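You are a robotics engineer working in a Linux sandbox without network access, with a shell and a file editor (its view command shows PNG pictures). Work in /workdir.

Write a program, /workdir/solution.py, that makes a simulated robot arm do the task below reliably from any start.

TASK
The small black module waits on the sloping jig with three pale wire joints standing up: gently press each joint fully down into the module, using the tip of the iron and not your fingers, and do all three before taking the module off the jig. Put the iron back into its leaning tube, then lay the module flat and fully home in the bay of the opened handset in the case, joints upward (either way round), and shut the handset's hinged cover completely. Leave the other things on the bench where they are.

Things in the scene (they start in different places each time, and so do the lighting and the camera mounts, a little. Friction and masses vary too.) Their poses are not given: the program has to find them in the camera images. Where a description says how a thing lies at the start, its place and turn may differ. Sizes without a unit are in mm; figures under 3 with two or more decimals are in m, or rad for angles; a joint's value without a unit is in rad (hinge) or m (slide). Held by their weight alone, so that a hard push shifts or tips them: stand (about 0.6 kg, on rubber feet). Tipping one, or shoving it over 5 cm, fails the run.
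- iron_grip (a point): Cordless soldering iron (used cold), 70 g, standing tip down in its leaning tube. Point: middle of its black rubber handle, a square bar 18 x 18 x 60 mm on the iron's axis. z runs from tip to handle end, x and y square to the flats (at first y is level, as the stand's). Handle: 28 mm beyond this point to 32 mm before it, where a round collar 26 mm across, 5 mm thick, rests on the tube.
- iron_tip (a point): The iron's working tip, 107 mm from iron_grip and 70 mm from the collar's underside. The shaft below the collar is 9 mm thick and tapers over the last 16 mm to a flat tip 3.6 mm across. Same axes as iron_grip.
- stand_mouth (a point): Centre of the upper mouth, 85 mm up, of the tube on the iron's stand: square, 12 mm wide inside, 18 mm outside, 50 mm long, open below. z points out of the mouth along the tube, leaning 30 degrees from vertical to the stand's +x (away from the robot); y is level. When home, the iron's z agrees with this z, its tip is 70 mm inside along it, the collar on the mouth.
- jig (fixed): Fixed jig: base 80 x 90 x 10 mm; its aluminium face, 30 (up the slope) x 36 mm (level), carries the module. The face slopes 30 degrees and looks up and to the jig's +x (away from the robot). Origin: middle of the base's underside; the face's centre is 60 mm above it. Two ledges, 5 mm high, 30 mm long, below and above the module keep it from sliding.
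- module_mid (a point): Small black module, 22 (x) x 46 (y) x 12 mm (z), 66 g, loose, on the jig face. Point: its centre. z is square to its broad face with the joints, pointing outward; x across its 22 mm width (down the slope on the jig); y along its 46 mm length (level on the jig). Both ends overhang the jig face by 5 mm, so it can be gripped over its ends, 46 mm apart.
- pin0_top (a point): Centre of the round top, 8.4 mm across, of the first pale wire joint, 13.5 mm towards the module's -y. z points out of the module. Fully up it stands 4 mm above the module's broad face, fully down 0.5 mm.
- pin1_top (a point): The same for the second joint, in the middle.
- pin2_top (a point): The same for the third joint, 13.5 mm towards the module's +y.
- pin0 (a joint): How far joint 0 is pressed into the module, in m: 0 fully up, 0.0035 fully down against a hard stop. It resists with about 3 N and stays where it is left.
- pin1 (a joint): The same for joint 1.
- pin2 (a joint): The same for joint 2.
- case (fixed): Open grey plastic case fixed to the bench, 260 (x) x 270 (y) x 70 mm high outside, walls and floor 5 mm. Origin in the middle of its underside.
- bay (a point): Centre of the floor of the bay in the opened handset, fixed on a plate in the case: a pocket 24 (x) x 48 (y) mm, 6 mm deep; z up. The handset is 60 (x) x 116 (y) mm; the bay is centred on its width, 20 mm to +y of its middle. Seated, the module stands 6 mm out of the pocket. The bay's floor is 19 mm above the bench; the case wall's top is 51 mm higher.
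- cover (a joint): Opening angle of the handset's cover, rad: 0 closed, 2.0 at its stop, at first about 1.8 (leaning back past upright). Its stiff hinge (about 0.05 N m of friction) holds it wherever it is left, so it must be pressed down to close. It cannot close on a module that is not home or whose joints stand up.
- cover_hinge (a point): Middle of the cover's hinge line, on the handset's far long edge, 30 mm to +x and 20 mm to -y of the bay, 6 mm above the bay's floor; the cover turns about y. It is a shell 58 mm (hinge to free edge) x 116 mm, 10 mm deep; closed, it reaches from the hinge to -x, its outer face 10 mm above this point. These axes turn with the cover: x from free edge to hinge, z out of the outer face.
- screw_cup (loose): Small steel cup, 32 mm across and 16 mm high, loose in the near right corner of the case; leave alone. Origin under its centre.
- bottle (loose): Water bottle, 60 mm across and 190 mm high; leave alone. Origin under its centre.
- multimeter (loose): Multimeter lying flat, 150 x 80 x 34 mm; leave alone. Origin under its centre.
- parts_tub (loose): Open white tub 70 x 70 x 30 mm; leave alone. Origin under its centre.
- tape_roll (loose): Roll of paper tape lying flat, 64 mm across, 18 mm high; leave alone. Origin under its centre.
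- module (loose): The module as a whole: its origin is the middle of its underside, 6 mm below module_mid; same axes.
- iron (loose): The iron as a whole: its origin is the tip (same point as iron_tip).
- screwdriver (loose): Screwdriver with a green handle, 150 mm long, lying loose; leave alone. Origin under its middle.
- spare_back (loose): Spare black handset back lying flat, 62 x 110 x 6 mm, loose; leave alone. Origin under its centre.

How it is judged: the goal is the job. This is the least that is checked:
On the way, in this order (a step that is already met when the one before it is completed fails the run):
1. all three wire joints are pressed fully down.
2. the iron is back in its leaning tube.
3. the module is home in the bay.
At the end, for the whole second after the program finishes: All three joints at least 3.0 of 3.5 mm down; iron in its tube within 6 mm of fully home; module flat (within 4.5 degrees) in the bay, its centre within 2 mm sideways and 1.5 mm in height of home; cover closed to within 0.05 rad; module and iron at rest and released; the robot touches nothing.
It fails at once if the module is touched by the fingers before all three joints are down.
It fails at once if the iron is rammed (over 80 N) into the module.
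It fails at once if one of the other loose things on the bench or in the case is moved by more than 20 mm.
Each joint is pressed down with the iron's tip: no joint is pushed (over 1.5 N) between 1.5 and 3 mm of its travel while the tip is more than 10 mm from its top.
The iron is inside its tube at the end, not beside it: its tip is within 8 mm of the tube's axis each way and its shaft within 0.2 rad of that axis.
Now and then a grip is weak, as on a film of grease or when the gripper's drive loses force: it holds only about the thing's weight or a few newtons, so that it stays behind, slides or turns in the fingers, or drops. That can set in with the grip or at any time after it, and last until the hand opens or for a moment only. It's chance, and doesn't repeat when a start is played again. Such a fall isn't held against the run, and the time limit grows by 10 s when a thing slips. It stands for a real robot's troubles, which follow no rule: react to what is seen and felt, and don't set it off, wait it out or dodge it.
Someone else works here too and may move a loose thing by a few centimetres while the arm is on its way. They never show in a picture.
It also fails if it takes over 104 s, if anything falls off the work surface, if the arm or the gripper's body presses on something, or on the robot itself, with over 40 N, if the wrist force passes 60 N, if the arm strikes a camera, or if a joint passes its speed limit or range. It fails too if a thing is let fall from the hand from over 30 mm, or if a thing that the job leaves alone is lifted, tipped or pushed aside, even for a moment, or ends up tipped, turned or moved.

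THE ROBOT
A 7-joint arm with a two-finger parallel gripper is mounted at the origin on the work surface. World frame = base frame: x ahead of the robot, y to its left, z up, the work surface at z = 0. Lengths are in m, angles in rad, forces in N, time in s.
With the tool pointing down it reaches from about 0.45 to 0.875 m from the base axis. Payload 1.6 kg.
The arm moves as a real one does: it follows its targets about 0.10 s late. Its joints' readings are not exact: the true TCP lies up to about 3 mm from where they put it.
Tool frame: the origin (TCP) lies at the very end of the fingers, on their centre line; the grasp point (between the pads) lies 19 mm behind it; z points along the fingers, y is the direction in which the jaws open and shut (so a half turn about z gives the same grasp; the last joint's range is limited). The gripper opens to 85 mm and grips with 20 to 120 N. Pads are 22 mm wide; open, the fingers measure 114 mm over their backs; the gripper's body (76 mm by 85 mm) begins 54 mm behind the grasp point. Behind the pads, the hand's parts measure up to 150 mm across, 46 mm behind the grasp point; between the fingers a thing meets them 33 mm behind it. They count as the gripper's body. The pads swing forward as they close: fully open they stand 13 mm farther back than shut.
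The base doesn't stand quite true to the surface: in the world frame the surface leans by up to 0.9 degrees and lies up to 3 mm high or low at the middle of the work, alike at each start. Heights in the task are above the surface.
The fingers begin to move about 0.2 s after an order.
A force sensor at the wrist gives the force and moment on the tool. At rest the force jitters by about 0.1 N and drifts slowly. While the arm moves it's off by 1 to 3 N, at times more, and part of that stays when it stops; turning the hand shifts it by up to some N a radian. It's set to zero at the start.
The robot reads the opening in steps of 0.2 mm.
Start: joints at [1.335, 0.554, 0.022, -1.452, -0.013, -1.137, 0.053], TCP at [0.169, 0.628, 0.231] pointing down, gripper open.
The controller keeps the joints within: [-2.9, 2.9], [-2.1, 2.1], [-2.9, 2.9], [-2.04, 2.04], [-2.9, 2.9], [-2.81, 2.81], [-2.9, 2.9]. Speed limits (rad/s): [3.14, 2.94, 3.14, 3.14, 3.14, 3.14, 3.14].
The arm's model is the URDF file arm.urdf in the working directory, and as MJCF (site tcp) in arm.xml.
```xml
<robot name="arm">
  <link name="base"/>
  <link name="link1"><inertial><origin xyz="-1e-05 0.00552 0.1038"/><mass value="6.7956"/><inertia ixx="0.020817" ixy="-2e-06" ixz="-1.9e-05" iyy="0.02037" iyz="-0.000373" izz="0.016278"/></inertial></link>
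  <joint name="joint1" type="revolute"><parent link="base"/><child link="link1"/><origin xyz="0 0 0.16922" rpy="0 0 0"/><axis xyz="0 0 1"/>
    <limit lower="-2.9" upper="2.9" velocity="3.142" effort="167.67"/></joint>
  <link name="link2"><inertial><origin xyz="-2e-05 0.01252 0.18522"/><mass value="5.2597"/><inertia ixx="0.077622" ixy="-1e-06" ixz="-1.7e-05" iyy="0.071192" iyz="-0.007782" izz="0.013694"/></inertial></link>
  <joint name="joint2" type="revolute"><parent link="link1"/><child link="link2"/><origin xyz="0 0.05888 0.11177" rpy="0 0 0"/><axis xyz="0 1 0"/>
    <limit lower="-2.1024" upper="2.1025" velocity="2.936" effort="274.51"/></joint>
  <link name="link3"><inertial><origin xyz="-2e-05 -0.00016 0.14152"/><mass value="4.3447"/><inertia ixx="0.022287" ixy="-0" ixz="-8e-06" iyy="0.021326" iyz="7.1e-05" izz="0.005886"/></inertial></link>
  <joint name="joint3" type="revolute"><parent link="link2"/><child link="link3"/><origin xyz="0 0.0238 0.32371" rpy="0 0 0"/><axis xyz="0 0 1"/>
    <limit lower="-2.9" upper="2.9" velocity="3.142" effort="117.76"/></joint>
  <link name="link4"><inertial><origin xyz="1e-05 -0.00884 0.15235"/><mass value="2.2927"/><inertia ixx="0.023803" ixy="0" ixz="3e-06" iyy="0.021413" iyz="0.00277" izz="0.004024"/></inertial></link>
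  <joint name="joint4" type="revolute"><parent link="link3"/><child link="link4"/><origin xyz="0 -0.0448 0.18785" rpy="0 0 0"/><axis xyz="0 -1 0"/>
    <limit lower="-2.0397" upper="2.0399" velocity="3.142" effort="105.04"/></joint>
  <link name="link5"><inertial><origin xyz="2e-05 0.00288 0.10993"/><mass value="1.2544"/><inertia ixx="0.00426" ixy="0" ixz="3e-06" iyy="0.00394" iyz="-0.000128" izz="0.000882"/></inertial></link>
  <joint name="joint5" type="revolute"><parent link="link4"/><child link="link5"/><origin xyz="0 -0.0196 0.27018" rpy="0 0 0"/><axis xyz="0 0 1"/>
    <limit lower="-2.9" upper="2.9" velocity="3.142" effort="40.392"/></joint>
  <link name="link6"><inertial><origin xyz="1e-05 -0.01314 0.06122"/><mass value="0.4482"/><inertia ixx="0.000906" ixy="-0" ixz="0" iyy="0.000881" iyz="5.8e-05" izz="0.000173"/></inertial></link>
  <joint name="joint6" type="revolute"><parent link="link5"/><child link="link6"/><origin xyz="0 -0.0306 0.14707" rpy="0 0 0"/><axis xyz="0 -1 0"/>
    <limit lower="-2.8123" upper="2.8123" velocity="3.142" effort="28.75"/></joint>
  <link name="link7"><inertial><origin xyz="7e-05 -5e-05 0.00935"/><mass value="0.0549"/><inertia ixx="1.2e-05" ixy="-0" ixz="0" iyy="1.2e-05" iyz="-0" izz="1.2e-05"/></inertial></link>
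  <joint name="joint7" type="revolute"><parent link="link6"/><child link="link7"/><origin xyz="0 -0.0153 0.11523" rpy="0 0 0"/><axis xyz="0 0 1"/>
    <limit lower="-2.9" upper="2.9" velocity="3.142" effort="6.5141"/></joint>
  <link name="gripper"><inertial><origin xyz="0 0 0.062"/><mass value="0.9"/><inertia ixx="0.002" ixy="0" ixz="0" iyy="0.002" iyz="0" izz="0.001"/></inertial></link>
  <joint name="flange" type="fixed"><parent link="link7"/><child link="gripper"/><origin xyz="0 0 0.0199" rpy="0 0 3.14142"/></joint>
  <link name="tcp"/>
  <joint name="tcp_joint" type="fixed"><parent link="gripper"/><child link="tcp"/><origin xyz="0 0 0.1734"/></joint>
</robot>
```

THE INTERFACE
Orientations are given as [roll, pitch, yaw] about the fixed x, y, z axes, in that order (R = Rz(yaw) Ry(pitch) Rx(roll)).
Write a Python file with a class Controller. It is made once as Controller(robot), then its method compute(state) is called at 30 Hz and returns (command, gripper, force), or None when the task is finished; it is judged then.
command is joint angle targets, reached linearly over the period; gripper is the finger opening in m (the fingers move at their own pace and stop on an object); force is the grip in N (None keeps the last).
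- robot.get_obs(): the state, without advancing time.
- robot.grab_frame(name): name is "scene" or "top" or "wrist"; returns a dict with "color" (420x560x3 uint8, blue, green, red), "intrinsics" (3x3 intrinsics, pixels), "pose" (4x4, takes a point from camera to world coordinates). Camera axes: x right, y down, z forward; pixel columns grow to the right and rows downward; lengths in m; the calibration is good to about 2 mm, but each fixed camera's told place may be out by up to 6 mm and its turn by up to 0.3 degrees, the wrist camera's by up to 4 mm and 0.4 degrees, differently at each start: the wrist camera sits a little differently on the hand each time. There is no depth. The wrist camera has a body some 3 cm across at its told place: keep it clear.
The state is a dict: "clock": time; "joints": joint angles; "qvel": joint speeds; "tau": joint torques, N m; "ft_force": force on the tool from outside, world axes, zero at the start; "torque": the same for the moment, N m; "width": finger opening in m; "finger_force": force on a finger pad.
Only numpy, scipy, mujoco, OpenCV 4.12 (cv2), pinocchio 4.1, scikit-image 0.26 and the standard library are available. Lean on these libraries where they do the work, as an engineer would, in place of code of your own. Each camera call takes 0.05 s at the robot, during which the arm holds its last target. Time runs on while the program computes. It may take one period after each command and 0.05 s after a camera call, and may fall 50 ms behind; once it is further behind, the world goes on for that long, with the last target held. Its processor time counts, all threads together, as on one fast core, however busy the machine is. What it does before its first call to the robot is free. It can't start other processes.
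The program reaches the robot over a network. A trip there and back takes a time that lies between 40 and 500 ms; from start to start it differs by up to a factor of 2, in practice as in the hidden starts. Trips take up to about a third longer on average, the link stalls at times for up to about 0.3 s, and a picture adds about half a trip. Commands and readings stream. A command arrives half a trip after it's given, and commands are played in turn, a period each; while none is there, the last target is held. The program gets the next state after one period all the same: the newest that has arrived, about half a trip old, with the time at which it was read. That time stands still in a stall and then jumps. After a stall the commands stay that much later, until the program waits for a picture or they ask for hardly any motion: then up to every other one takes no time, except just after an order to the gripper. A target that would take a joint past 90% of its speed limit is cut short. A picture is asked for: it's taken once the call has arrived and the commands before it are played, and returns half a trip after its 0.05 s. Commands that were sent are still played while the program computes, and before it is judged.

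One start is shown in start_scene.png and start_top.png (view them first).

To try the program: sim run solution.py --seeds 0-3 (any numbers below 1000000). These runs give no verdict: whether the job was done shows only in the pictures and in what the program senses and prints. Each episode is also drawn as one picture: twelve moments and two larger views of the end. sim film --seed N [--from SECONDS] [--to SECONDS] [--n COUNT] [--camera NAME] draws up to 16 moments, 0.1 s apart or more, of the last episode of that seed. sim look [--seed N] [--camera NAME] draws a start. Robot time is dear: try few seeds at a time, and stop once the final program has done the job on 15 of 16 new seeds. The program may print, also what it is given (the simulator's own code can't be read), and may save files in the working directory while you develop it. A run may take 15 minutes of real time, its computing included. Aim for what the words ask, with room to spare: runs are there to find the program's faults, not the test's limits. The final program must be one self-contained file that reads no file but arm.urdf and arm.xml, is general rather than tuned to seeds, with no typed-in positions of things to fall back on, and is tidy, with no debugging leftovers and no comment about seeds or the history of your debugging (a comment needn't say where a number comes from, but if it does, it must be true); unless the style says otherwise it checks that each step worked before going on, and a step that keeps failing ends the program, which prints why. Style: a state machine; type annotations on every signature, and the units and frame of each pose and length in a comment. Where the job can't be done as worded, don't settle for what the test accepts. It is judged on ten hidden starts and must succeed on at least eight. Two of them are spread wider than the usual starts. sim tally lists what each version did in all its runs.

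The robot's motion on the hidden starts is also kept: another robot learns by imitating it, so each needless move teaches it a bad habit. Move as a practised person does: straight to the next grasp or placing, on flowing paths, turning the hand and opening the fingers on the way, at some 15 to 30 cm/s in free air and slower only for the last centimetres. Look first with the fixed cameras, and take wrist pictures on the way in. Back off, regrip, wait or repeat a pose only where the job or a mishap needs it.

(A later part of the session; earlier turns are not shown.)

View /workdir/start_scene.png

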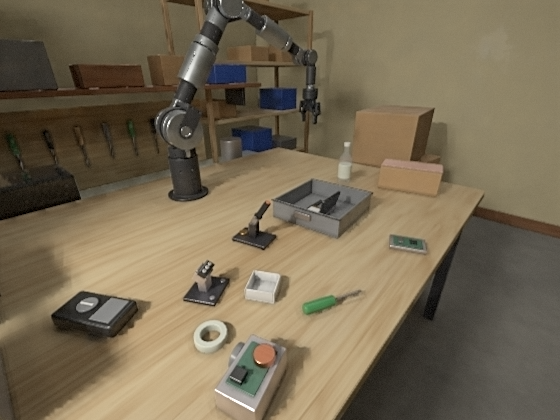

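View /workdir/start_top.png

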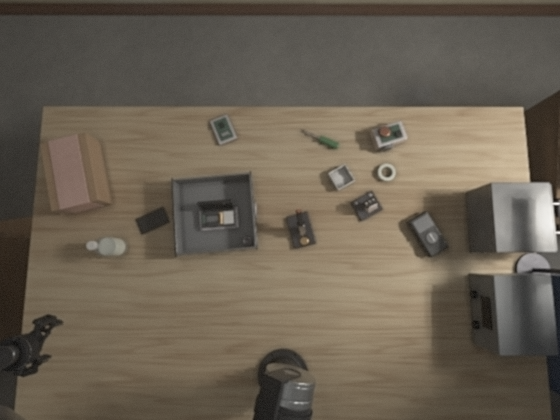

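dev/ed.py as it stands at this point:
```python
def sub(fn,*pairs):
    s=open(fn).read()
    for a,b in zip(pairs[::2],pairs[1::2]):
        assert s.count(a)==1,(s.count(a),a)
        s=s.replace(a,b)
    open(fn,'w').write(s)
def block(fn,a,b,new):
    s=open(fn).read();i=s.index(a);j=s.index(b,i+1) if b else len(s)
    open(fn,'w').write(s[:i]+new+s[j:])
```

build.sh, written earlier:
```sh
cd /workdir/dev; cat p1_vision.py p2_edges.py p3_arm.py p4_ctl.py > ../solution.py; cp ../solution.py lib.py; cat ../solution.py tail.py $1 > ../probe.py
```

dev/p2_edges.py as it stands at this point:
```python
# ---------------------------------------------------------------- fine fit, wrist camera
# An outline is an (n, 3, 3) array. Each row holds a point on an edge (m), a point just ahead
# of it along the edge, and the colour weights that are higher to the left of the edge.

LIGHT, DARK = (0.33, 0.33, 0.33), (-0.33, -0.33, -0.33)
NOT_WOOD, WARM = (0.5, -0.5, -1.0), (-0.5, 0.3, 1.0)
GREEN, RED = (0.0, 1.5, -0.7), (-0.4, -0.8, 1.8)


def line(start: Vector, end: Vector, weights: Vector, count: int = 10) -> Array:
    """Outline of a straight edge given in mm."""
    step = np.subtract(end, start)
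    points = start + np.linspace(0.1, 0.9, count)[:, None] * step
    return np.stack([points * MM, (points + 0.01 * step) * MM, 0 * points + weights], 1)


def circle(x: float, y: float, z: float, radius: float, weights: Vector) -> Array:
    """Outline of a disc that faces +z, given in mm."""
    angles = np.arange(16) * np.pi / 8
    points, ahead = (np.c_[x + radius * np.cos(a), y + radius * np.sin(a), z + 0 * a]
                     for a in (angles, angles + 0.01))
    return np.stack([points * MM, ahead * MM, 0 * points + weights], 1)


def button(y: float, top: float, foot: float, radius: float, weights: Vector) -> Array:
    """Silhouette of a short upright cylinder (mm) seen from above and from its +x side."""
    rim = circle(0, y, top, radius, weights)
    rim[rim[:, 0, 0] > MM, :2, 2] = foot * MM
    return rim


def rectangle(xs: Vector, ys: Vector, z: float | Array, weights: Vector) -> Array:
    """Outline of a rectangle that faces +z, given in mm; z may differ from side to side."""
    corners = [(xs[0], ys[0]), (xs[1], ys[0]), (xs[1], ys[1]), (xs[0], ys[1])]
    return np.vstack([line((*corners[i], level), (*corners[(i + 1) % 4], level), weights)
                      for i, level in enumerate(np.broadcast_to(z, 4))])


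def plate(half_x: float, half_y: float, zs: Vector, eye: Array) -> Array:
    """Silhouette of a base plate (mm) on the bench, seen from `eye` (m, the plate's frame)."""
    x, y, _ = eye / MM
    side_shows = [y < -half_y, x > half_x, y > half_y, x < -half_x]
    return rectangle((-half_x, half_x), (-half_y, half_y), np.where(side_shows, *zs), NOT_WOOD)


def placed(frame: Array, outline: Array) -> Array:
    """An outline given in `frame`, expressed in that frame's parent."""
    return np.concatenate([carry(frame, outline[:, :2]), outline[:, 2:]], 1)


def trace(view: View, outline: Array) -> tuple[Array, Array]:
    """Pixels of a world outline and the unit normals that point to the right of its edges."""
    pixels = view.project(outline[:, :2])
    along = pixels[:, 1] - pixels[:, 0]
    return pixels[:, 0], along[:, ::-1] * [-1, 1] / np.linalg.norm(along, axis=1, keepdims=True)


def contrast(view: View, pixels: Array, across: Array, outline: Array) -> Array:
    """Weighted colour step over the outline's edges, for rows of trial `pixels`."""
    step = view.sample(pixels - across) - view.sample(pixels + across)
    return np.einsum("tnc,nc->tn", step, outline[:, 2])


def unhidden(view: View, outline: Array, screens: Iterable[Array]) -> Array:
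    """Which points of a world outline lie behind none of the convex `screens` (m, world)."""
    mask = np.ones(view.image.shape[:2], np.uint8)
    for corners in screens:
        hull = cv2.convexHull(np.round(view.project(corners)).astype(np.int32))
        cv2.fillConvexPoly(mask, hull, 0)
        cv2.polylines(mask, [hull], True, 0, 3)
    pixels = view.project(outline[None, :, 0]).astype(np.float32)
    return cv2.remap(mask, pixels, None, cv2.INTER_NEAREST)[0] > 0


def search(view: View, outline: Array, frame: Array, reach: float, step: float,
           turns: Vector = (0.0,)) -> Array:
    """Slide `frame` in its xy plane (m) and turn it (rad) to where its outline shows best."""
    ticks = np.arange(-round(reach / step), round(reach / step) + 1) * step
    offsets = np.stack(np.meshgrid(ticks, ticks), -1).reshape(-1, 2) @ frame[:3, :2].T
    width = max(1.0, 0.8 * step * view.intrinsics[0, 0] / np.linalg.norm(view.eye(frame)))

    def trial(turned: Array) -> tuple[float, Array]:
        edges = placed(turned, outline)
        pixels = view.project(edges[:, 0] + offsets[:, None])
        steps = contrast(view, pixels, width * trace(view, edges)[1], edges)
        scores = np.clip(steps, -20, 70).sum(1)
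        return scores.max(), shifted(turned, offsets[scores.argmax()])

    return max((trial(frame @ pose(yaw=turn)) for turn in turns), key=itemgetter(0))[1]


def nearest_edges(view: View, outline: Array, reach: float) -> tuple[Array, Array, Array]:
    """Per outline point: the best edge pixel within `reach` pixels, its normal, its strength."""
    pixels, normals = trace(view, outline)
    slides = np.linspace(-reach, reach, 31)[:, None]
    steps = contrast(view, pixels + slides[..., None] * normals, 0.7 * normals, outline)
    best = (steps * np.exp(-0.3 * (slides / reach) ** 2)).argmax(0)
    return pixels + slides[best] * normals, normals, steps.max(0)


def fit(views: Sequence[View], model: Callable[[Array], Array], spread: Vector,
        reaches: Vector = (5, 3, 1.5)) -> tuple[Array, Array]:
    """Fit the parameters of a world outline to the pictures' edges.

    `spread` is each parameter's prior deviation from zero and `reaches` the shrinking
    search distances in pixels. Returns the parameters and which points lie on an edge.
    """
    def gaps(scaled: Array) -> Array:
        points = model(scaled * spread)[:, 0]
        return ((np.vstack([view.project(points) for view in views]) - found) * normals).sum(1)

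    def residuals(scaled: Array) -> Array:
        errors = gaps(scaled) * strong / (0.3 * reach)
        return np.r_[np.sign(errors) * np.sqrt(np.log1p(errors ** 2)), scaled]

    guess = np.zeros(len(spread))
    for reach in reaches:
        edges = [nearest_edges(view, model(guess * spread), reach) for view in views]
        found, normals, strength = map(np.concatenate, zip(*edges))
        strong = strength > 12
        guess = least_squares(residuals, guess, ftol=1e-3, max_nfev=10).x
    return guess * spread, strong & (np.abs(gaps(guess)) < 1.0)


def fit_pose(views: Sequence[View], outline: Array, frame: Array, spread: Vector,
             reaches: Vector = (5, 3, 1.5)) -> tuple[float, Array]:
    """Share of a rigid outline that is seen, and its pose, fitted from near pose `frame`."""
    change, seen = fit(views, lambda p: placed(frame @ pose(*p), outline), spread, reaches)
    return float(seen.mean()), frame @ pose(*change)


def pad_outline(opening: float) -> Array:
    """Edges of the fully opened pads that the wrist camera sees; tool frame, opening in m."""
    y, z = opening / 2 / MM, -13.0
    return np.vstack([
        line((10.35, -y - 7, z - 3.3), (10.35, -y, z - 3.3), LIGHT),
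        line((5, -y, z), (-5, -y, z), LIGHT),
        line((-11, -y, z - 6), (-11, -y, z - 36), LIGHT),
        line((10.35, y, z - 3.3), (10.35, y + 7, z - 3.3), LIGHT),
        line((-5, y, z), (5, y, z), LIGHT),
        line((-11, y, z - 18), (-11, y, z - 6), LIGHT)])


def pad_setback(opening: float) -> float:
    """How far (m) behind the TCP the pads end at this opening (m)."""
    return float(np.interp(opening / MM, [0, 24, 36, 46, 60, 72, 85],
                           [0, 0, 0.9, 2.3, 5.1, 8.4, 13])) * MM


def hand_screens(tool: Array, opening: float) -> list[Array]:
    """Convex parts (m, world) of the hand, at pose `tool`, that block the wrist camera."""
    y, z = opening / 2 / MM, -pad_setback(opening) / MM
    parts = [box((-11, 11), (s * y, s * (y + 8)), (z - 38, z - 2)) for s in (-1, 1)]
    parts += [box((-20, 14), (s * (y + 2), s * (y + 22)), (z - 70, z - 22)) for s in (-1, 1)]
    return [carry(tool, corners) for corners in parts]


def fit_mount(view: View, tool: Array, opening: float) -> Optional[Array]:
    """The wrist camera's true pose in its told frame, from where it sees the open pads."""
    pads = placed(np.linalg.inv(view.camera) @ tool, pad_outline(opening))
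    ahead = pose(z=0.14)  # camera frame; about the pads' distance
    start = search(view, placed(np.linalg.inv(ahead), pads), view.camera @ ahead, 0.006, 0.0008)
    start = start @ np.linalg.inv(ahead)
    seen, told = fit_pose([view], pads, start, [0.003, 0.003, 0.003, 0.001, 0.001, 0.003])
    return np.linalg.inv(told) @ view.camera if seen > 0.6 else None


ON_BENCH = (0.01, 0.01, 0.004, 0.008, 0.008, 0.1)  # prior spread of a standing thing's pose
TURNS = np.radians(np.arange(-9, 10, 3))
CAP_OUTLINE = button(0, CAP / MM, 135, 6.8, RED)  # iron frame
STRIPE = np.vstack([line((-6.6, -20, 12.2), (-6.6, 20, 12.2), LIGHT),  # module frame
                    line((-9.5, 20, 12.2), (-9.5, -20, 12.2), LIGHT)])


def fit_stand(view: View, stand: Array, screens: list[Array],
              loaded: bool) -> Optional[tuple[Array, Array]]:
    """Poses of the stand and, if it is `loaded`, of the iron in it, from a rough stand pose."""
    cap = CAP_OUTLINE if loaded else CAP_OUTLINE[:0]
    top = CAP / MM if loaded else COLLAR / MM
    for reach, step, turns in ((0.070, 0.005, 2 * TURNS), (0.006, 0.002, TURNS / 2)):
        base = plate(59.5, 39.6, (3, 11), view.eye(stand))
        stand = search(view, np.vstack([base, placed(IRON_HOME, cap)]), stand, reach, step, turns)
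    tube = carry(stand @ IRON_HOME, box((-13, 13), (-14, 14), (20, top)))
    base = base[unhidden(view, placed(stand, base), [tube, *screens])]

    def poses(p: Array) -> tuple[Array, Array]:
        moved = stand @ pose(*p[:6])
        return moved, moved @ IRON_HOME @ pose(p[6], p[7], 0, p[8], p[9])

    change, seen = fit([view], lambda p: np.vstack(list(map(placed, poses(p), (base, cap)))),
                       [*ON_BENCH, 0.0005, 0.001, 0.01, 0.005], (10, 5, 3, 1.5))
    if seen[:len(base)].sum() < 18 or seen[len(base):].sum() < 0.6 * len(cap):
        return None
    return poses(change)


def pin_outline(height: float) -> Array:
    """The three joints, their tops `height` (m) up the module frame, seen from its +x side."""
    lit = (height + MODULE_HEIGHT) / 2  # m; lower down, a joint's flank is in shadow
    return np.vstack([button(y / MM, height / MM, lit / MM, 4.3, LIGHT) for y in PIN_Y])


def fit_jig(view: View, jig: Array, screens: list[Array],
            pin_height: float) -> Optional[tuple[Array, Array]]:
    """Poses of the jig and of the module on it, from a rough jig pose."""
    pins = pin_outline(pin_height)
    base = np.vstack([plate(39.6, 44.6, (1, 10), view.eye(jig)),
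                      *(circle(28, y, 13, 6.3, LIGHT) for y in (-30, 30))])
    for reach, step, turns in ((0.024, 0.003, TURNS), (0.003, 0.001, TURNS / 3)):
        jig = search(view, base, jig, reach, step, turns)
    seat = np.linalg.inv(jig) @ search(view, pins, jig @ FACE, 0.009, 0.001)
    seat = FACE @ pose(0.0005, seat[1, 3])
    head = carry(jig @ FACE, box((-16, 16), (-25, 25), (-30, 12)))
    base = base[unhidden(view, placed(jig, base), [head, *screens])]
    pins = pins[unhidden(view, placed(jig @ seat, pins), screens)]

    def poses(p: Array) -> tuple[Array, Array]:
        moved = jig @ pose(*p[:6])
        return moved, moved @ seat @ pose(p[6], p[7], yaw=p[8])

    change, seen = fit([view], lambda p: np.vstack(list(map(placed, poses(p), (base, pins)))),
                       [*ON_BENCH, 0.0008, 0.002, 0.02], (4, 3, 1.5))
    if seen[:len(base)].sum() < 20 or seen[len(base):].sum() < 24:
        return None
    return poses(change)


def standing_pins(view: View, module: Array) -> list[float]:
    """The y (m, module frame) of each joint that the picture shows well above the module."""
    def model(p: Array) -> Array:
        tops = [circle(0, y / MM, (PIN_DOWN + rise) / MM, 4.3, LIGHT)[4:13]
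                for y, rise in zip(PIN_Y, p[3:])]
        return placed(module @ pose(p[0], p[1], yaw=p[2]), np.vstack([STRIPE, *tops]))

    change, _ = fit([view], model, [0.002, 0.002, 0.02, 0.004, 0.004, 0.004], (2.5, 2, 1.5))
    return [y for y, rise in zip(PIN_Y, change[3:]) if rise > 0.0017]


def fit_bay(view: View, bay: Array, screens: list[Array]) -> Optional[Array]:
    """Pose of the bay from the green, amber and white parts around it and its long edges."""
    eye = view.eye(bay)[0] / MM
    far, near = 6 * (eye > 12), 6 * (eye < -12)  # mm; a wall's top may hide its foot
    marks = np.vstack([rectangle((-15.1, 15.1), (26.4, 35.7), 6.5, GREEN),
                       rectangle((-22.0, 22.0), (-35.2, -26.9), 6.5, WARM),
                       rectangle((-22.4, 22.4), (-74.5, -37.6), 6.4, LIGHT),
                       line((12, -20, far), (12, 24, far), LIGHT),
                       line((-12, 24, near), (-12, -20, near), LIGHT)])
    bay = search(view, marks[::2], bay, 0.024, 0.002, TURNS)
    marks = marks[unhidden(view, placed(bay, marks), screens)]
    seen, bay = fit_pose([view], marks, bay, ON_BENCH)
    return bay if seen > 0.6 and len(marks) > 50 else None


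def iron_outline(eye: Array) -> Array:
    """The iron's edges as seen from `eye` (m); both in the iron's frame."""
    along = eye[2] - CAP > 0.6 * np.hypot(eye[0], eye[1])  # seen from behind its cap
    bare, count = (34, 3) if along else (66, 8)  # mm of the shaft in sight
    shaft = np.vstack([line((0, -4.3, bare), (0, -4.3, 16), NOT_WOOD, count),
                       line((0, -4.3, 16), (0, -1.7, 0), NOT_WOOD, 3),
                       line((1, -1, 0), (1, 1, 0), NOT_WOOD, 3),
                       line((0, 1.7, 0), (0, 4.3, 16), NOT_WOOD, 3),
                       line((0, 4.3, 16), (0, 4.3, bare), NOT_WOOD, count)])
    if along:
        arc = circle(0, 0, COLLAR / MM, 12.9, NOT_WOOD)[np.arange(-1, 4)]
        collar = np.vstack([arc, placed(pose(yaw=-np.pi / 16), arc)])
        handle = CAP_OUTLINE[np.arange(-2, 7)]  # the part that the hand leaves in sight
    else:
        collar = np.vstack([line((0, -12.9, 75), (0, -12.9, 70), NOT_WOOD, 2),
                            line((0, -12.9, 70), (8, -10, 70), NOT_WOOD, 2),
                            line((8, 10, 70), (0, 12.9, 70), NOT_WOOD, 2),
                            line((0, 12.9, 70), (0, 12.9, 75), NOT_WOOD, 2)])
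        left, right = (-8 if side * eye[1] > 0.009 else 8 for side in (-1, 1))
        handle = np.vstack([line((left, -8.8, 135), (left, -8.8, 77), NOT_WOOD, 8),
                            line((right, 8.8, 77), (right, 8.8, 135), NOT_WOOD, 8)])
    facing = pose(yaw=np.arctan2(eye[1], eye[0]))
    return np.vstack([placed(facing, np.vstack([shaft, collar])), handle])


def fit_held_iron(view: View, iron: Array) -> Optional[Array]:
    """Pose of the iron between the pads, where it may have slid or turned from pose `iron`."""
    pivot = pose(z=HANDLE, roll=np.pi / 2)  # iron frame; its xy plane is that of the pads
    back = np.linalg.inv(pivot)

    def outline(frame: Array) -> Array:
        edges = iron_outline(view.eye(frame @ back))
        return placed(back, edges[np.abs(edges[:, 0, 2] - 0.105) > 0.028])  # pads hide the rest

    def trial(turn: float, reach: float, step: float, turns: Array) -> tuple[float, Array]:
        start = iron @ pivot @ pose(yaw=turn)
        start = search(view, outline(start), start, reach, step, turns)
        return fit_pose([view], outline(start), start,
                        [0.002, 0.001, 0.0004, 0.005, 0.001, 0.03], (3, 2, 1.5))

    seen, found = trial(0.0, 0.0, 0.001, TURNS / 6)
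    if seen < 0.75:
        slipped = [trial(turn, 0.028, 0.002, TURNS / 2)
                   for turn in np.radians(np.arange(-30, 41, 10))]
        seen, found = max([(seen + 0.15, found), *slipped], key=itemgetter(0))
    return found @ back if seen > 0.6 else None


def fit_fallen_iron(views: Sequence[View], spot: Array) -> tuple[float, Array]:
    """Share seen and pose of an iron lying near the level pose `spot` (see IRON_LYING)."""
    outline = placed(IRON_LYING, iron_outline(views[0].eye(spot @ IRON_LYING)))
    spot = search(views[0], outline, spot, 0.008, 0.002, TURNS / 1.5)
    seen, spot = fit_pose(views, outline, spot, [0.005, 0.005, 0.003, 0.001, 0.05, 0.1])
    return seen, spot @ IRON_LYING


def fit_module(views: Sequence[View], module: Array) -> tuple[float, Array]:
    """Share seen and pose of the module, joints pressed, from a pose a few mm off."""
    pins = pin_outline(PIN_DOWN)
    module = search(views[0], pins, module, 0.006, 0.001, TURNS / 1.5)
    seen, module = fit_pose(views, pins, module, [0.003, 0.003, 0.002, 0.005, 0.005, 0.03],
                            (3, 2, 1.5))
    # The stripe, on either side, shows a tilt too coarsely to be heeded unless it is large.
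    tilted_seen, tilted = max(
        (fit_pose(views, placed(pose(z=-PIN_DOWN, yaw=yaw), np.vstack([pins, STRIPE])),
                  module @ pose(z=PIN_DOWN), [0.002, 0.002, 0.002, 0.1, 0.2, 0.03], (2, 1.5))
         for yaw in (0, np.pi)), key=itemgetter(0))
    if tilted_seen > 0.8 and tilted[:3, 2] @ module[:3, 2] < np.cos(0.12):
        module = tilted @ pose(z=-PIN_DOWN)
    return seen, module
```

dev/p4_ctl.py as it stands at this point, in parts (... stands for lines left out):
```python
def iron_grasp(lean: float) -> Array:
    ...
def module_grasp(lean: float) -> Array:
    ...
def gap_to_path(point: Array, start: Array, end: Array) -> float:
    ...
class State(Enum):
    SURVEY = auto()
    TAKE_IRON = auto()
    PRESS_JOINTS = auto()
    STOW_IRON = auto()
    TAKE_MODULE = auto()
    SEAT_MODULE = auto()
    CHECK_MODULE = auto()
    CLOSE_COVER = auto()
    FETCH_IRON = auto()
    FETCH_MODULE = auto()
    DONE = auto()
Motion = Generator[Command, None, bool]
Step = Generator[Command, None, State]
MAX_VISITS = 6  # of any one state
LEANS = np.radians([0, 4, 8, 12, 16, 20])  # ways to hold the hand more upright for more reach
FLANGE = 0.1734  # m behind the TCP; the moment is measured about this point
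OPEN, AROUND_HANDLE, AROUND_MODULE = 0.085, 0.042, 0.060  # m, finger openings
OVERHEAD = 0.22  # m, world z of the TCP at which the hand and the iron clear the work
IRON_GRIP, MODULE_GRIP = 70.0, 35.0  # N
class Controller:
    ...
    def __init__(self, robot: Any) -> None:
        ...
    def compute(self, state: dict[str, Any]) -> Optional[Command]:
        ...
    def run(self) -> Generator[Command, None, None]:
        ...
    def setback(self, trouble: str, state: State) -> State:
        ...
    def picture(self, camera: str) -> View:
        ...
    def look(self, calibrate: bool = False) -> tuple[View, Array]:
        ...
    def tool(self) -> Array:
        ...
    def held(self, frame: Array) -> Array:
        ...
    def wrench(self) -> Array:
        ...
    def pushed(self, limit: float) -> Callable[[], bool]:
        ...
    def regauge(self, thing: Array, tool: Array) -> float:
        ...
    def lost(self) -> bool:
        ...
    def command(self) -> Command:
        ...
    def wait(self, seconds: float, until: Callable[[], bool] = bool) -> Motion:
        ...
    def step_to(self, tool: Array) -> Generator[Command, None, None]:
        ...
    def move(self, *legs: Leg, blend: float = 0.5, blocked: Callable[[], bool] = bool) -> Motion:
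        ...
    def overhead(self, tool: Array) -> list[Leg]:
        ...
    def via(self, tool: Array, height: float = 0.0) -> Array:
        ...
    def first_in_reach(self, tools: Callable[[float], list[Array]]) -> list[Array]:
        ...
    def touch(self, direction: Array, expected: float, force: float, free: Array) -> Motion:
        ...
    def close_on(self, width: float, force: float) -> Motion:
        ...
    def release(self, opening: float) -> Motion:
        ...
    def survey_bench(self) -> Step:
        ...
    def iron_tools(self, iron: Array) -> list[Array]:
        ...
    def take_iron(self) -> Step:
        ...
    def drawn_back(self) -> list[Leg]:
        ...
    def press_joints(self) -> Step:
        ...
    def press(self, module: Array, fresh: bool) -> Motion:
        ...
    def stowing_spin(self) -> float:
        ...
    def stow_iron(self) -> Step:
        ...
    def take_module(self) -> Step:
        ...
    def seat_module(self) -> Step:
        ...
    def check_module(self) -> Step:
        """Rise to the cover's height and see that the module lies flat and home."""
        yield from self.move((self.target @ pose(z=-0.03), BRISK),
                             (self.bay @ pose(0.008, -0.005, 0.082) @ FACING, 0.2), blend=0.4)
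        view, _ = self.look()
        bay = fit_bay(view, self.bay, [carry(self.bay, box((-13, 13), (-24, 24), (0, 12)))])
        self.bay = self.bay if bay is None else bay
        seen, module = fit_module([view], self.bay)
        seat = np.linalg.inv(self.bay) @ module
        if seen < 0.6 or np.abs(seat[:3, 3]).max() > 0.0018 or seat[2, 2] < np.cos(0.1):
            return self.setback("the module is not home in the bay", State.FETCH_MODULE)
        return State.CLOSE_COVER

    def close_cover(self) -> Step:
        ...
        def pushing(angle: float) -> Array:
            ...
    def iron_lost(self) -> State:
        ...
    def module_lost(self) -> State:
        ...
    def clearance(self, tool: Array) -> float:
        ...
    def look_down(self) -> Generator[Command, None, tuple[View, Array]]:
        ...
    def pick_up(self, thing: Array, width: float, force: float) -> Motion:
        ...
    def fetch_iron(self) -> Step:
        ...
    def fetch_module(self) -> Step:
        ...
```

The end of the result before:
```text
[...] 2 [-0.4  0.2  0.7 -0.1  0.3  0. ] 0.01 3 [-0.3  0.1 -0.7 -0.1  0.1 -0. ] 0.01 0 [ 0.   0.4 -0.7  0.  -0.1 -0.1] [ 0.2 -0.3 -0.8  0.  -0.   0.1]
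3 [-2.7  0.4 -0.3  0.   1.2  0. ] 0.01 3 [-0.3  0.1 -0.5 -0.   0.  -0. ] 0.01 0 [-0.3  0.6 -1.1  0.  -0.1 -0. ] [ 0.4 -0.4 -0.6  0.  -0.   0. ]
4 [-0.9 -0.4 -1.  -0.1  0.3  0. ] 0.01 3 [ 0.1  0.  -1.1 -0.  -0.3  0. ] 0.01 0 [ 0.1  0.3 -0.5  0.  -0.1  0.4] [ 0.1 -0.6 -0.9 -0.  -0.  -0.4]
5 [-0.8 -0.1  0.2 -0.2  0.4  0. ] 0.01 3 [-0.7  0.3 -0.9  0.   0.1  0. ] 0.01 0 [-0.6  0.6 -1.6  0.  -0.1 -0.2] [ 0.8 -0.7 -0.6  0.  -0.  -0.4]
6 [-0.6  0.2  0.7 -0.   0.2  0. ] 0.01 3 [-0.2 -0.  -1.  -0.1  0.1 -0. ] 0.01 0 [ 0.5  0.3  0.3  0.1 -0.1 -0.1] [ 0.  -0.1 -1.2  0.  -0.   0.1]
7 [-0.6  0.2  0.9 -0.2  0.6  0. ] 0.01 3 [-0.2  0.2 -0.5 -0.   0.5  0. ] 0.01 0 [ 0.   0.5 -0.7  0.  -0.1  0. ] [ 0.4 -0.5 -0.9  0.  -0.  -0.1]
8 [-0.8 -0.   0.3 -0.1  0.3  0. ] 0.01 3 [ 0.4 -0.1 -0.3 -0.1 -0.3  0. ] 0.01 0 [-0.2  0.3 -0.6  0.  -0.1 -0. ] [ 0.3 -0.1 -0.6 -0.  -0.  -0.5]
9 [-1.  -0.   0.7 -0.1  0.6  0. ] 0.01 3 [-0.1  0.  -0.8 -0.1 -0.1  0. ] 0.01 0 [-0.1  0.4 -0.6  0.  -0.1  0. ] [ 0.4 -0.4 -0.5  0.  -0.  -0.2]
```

```bash
cd /workdir/dev; export OMP_NUM_THREADS=1 OPENBLAS_NUM_THREADS=1; python - <<'E'
from ed import *
sub('p2_edges.py',"lit / MM, 4.3,","lit / MM, 4.22,","[0.003, 0.003, 0.002, 0.005, 0.005, 0.03]","[0.003, 0.003, 0.0013, 0.005, 0.005, 0.03]")
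sub('p4_ctl.py',"        if seen < 0.6 or np.abs(seat[:3, 3]).max() > 0.0018 or seat[2, 2] < np.cos(0.1):","        error = max(*np.abs(seat[:2, 3]), seat[2, 3])  # m, sideways or upward\n        if seen < 0.6 or error > 0.0018 or seat[2, 2] < np.cos(0.1):")
E
cat > inj.py <<'E'
Logged=Controller
class Controller(Logged):
    def __init__(s,r):
        super().__init__(r);S=eval(open('/workdir/dev/scen.txt').read());s.plan={};s.n=Counter()
        for i,p in enumerate(S):
            try: os.mkdir(f'/workdir/data/lock{i}');s.plan=p;break
            except FileExistsError: pass
        print('PLAN',s.plan)
    def inject(s,c):
        w=s.log[-1][0].split('/')[0];s.n[w]+=1
        if w in s.plan:
            t,d,o=s.plan[w]
            if t<=s.n[w]/30<t+d: return c[0],o,c[2]
        return c
E
cat > irun.sh <<'E'
cd /workdir/dev; echo "$2" > scen.txt; rm -rf ../data/lock*; sh build.sh inj.py; cd ..; sim run probe.py --seeds $1
E
sh irun.sh 10-12 "[dict(press_joints=(.3,.2,.026),seat_module=(.1,.2,.052)),dict(press_joints=(1.3,.25,.026),seat_module=(1.3,.2,.052)),dict(stow_iron=(.7,.25,.026),seat_module=(1.5,.2,.052))]"
```

```text
seed 10: ran (13.11 s, 1.09 s of it while the program computed)
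  peaks (forces smoothed over 0.04 s; joint_speed as a share of its limit): {'wrist_N': 2.41, 'joint_speed': 0.35}
  printed:
    PLAN {'press_joints': (1.3, 0.25, 0.026), 'seat_module': (1.3, 0.2, 0.052)}
        fit_stand [-5.2 -3.1  2.4 -0.3  0.4 -1.4] [-0.   0.1  0.  -0.1 -0.  -0. ] z 2.4
        WEAK True 8.5667 28.47247749567032 0.01751
        fit_held_iron None  
        fit_jig [-2.5 -0.8  3.4 -0.  -0.1  0.7] [ 0.8  1.5  0.  -0.   0.  -0.1] z 3.4
    8.7 s: the tip or the joints cannot be made out; next PRESS_JOINTS
    9.4 s: the iron has left the fingers; next FETCH_IRON
        WEAK False 9.3667 0.0 0.0
        fit_fallen_iron [109.9   0.8  15.7 180.  -87.2 179.7] seen 0.55 z 19.7
        fit_fallen_iron [109.4  -6.8   7.7  -0.2 -89.8  -4.3] seen 0.63 z 11.7
        fit_fallen_iron [ 104.8   -5.5   12.6 -180.   -87.8  175. ] seen 0.57 z 16.6
    Giving up in FETCH_IRON: the iron lies where the hand cannot get at it.
        saved 10
seed 11: ran (69.83 s, 0.68 s of it while the program computed)
  peaks (forces smoothed over 0.04 s; joint_speed as a share of its limit): {'wrist_N': 17.44, 'joint_speed': 0.45}
  printed:
    PLAN {'press_joints': (0.3, 0.2, 0.026), 'seat_module': (0.1, 0.2, 0.052)}
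        fit_stand [ 1.5 -1.   4.9 -0.2  0.6  0.1] [ 0.   0.3  0.  -0.3  0.  -0. ] z 4.9
        WEAK True 7.8667 0.01026910264045 0.01836
    8.3 s: the iron has left the fingers; next TAKE_IRON
        WEAK False 8.3417 0.0 0.0
        fit_stand [-0.2  0.1  0.4 -0.   0.1  0. ] [ 0.  -0.2  0.   0.1  0.  -0. ] z 5.3
        fit_held_iron [-0.5 -0.4 -0.1 -0.3  0.2  0. ]  z 115.7
        fit_jig [-0.7  1.2  4.9 -0.2 -0.1  0.6] [ 0.7 -0.6  0.   0.   0.  -0.3] z 4.9
        WEAK True 14.6167 16.780779361724854 0.01768
        press False [ -0.01 -13.58   6.47] t 18.9
    18.9 s: a joint did not go home; next PRESS_JOINTS
        WEAK False 18.9833 68.1177806854248 0.01683
        fit_held_iron [-1.   0.6  2.3 -0.1  1.6  0. ]  z 125.2
        fit_jig [-0.1 -0.1  0.3 -0.   0.1  0.1] [ 0.9 -0.5  0.  -0.   0.   0. ] z 5.2
        press False [  0.04 -13.49   6.47] t 23.7
    23.7 s: a joint did not go home; next PRESS_JOINTS
        fit_held_iron [ 0.2 -0.4  2.3 -0.4  0.5  0. ]  z 125.8
        fit_jig [0.2 0.1 0.1 0.  0.  0.2] [ 1.  -0.6 -0.   0.   0.   0.7] z 5.3
    24.7 s: the iron needs a fresh grip; next STOW_IRON
        fit_held_iron [ 0.3 -0.3  1.6 -0.1  0.2 -0. ]  z 127.4
        fit_stand [-0.1 -0.1  0.4 -0.1 -0.1  0.2] [ 0.  0. -0.  0.  0.  0.] z 5.7
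        touch True [  0.14  -0.01 -74.33] t 31.0
        fit_stand [ 0.4 -0.   0.   0.1  0.3 -0.2] [-0.1 -0.3 -0.   0.2 -0.1 -0. ] z 5.7
        fit_held_iron [-0.1 -0.3 -0.5 -0.3  0.1  0. ]  z 119.4
        fit_jig [ 0.4  0.1  0.2  0.1 -0.   0.1] [ 1.  -0.6  0.  -0.   0.   0.8] z 5.4
        press True [  0.14 -13.49  12.03] t 39.9
        press True [ 0.15  0.46 12.  ] t 41.5
        press True [ 0.12 13.73 11.94] t 43.1
        fit_held_iron [ 0.  -0.1 -0.3 -0.1 -0.2 -0. ]  z 124.8
        fit_stand [-0.1 -0.   0.3 -0.1 -0.1  0.1] [ 0. -0.  0.  0.  0.  0.] z 6.0
        touch True [  0.01  -0.15 -71.44] t 48.9
        fit_jig [ 0.5  0.2 -0.7 -0.4 -0.2  0.1] [ 0.7 -0.8 -0.   0.   0.  -0. ] z 4.7
        WEAK True 53.475 0.9171738568693399 0.04624
    54.0 s: the module has left the fingers; next TAKE_MODULE
        WEAK False 53.9667 0.0 0.012410000000000001
        fit_jig [ 0.1 -0.  -0.1 -0.2  0.  -0. ] [ 0.6 -1.2 -0.   0.   0.  -0. ] z 4.5
        fit_module [ 0.   0.2 -0.1  0.  -0.1 -0.2] seen 1.00 z 53.8
        fit_bay [ 3.9  4.1  0.9 -0.1  0.2 -1.2]  z 19.9
        touch True [0.04 0.   0.11] t 62.4
        fit_bay [-0.4 -0.9 -0.1 -0.2  0.4 -0.1]  z 19.8
        fit_module [ 0.5 -0.3 -0.3  0.  -0.   0.2] seen 1.00 z 19.5
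        touch True [-34.72  -0.34  10.69] t 67.1
    Job done after 67.9 s.
        saved 11
seed 12: ran (92.46 s, 4.67 s of it while the program computed)
  peaks (forces smoothed over 0.04 s; joint_speed as a share of its limit): {'wrist_N': 27.36, 'joint_speed': 0.41}
  printed:
    PLAN {'stow_iron': (0.7, 0.25, 0.026), 'seat_module': (1.5, 0.2, 0.052)}
        fit_stand [-4.1 -2.9  5.  -0.2  0.4 -1.4] [ 0.1  0.2  0.  -0.2  0.1 -0. ] z 5.0
        fit_held_iron [-0.7  0.4  0.2  0.1  0.3 -0. ]  z 116.7
        fit_jig [-5.6 -1.4  3.3 -0.   0.1 -1.5] [ 1.1  2.  -0.   0.   0.  -0.1] z 3.3
        press True [ 0.28 14.05 11.42] t 12.1
        press True [ 0.22 -0.18 11.41] t 13.7
        press True [  0.28 -13.38  11.56] t 15.3
        WEAK True 16.3583 0.0 0.01938
    16.9 s: the iron has left the fingers; next FETCH_IRON
        WEAK False 16.8917 0.0 0.0
        fit_fallen_iron [ 110.5    3.7   12.4 -179.9  -87.2 -178.4] seen 0.84 z 16.4
        fit_fallen_iron [  99.9   -0.8   11.6  179.9  -89.1 -179.6] seen 0.43 z 15.6
        fit_fallen_iron [ 110.6   -8.3   12.7 -179.9  -87.1  173.7] seen 0.84 z 16.7
        fit_fallen_iron [100.  -14.6  11.3 179.9 -89.1 172.4] seen 0.45 z 15.3
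        fit_fallen_iron [ 112.2    4.1   19.   180.   -84.4 -176.9] seen 0.43 z 23.0
        fit_fallen_iron [ 109.     9.5   15.  -180.   -87.4 -174.8] seen 0.47 z 19.0
        fit_fallen_iron [ 109.6  -17.8    9.8 -179.9  -89.5  168.9] seen 0.61 z 13.8
        fit_fallen_iron [ 105.6    7.4   15.7  180.   -87.3 -173.6] seen 0.41 z 19.7
        fit_fallen_iron [ 105.1    3.6   23.2  179.9  -84.9 -179.4] seen 0.62 z 21.7
    24.5 s: the fallen iron was not picked up; next FETCH_IRON
        fit_fallen_iron [ 106.7    4.4   18.2  180.   -85.8 -177.8] seen 0.86 z 22.2
        fit_fallen_iron [ 106.6    0.5   16.9  180.   -86.6 -179.2] seen 0.45 z 20.9
        fit_fallen_iron [105.2  -8.4  18.6 180.  -85.5 174.2] seen 0.86 z 22.6
        fit_fallen_iron [  97.     8.4   27.4 -180.   -82.3 -173.2] seen 0.67 z 31.4
        fit_fallen_iron [ 107.2    3.7   18.1 -180.   -85.7 -179.7] seen 0.59 z 22.1
        fit_fallen_iron [102.7 -21.8  22.5 180.  -84.  167. ] seen 0.63 z 26.5
        fit_fallen_iron [ 102.4    0.7   25.3  179.9  -86.1 -179.5] seen 0.76 z 29.4
        fit_held_iron None  
        fit_stand None  
    39.6 s: the tip or the tube is not seen where expected; next STOW_IRON
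        fit_held_iron None  
        fit_stand None  
        touch True [ -0.4    0.5  -60.55] t 43.5
        fit_stand None  
    48.2 s: the iron is not seen in its tube; next TAKE_IRON
        fit_stand None  
    49.3 s: the iron is not seen in its tube; next FETCH_IRON
        fit_fallen_iron [ 105.7    2.9   17.1 -180.   -85.5 -179.6] seen 0.96 z 21.1
        fit_fallen_iron [ 103.8   10.6   21.  -180.   -84.9 -175.3] seen 0.51 z 25.0
        fit_fallen_iron [112.9  -8.   12.3 180.  -87.9 177.4] seen 0.45 z 16.3
        fit_fallen_iron [ 108.9  -11.    18.  -180.   -86.7  176. ] seen 0.41 z 22.0
        fit_fallen_iron [ 105.6   -7.    15.7 -179.9  -85.8  172.3] seen 0.94 z 19.7
        fit_fallen_iron [  95.1   12.7   29.8  180.   -81.1 -171.4] seen 0.49 z 33.8
        fit_fallen_iron [ 107.7   -0.3   16.5 -180.   -85.8 -179.9] seen 0.87 z 19.6
        WEAK True 59.6 24.264628423297978 0.01751
        WEAK False 59.8583 69.25840616226196 0.01598
        fit_held_iron [-2.7  0.5  0.8  0.1  0.7  0. ]  z 126.9
        fit_stand None  
    62.5 s: the tip or the tube is not seen where expected; next STOW_IRON
        fit_held_iron [ 0.2 -0.   0.1 -0.1 -0.2  0. ]  z 125.8
        fit_stand None  
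        touch True [ -0.06  -0.66 -68.75] t 66.6
        fit_stand [-0.1  0.4 -0.  -0.1  0.1  0.3] [ 0.   0.3 -0.  -0.3 -0.   0. ] z 5.0
        fit_jig [ 0.2 -0.4 -0.8 -0.2  0.1  0.2] [ 0.8  1.9  0.  -0.   0.   0.2] z 2.5
        WEAK True 77.325 0.0 0.04828
        fit_bay [-4.7 -5.7 -0.7  0.1  0.4  1.5]  z 18.3
    77.5 s: the module or the bay cannot be made out; next SEAT_MODULE
    78.2 s: the module has left the fingers; next FETCH_MODULE
        WEAK False 78.1833 0.0 0.0
        fit_module [ 5.8 -4.8 -0.   0.  -0.   1.6] seen 0.67 z 12.0
        fit_module [-5.9  5.1  0.1 -0.   0.  -2.3] seen 0.67 z 12.1
        fit_module [-6.3  3.4 -0.2 -0.   0.   6.1] seen 0.69 z 11.8
        fit_module [ 4.9 -6.   0.2  0.  -0.  -6.5] seen 0.69 z 12.2
        fit_module [-5.1 -4.1 -0.1 -0.  -0.  -1.1] seen 0.58 z 11.9
        fit_module [ 5.1  6.2 -0.1  0.   0.   3.1] seen 0.60 z 11.9
        fit_module [ 6.   5.  -0.   0.   0.  -4.9] seen 0.60 z 12.0
        fit_module [-5.7 -4.6  0.1 -0.  -0.  -7.2] seen 0.60 z 12.1
        fit_module [-6.2  5.1 -0.1  0.   0.  -8.7] seen 0.67 z 11.9
    80.0 s: the module is not in sight with its joints upward; next FETCH_MODULE
        fit_module [ 2.4 -6.4  0.4 -0.1 -0.  -1.7] seen 0.67 z 12.4
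        fit_module [ 1.7 -1.7  0.1 -0.  -0.  -1.5] seen 0.58 z 12.1
        fit_module [-2.5  1.6 -0.3  0.   0.   3.4] seen 0.54 z 11.7
        fit_module [-2.3  0.7  0.5  0.1  0.  -6.4] seen 0.67 z 12.5
        fit_module [ 0.4  4.2 -0.3  0.   0.   5.2] seen 0.50 z 11.7
    81.9 s: the module is not in sight with its joints upward; next FETCH_MODULE
        fit_module [-1.9  5.7  0.5 -0.  -0.   2.5] seen 0.44 z 12.5
        fit_module [ 1.7 -4.2  0.3  0.   0.  -0.1] seen 0.44 z 12.3
        fit_module [ 1.  -6.1  0.3  0.   0.  -1.4] seen 0.44 z 12.3
        fit_module [-0.8  3.7  0.1 -0.  -0.   5.4] seen 0.44 z 12.1
        fit_module [-0.8  4.1  0.2 -0.  -0.  -3.8] seen 0.42 z 12.2
        fit_module [1.2 4.6 0.4 0.  0.  6.3] seen 0.42 z 12.4
        fit_module [-1.2  4.4  0.2 -0.  -0.  -5.7] seen 0.42 z 12.2
        fit_module [-4.5  6.5  0.3 -0.  -0.  -5. ] seen 0.44 z 12.3
    84.0 s: the module is not in sight with its joints upward; next FETCH_MODULE
        fit_module [ 2.4 -4.8  0.1  0.  -0.   1.9] seen 0.67 z 12.1
        fit_module [ 1.  -2.1  0.2  0.  -0.   2.5] seen 0.50 z 12.2
        fit_module [-3.1  5.7 -0.  -0.   0.  -2.2] seen 0.65 z 12.0
        fit_module [ 2.3 -5.6  0.1  0.  -0.  -5.8] seen 0.69 z 12.1
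        fit_module [-0.1  1.7  0.2 -0.  -0.   6.4] seen 0.50 z 12.2
        fit_module [-3.2  7.1 -0.1  0.   0.   5.6] seen 0.69 z 11.9
        fit_module [-1.7  5.9 -0.1  0.   0.  -8.6] seen 0.62 z 11.9
        fit_module [ 7.7  6.3  0.2 -0.   0.  -1.7] seen 0.48 z 12.2
        fit_module [-3.   0.9 -0.  -0.   0.   0.2] seen 0.65 z 12.0
        fit_module [ 3.2  1.3 -0.2  0.  -0.   8. ] seen 0.62 z 11.8
    86.1 s: the module is not in sight with its joints upward; next FETCH_MODULE
        fit_module [-5.1  4.1 -0.1 -0.   0.  -1.6] seen 0.69 z 11.9
        fit_module [ 5.  -3.9 -0.2  0.  -0.   2.3] seen 0.67 z 11.8
        fit_module [-5.7  4.9  0.1 -0.   0.   6.1] seen 0.67 z 12.1
        fit_module [ 5.8 -5.1 -0.   0.  -0.  -6. ] seen 0.67 z 12.0
        fit_module [ 5.1 -1.6 -0.1  0.  -0.   0.2] seen 0.73 z 11.9
        fit_module [ 5.3  4.4 -0.1 -0.   0.  -5.1] seen 0.56 z 11.9
        fit_module [-4.2  1.  -0.1 -0.   0.   4.2] seen 0.71 z 11.9
        fit_module [-1.6  4.9  0.1 -0.  -0.   6.3] seen 0.46 z 12.1
        fit_module [-5.7  6.1 -0.1  0.   0.  -8.6] seen 0.65 z 11.9
        fit_module [-5.  -5.8  0.1  0.  -0.  -7.7] seen 0.54 z 12.1
    87.9 s: the module is not in sight with its joints upward; next FETCH_MODULE
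        fit_module [ 2.7 -0.4  0.4 -0.1 -0.  -0.1] seen 0.65 z 12.4
        fit_module [ 1.2 -2.2  0.1  0.   0.  -1.7] seen 0.56 z 12.1
        fit_module [ 1.6 -3.5  0.   0.   0.  -5.4] seen 0.58 z 12.0
        fit_module [-0.3 -4.3 -0.3 -0.  -0.   1.5] seen 0.46 z 11.7
        fit_module [ 0.4  4.3 -0.3  0.   0.   5.5] seen 0.46 z 11.7
        fit_module [-2.1  1.8  0.3 -0.  -0.   3.6] seen 0.50 z 12.3
    89.8 s: the module is not in sight with its joints upward; next FETCH_MODULE
    Giving up in FETCH_MODULE: it keeps going wrong (the module is not in sight with its joints upward).
        saved 12
seed 10 drawn, picture: /workdir/pics/film_31_10.png
seed 11 drawn, picture: /workdir/pics/film_31_11.png
seed 12 drawn, picture: /workdir/pics/film_31_12.png
3 run
```

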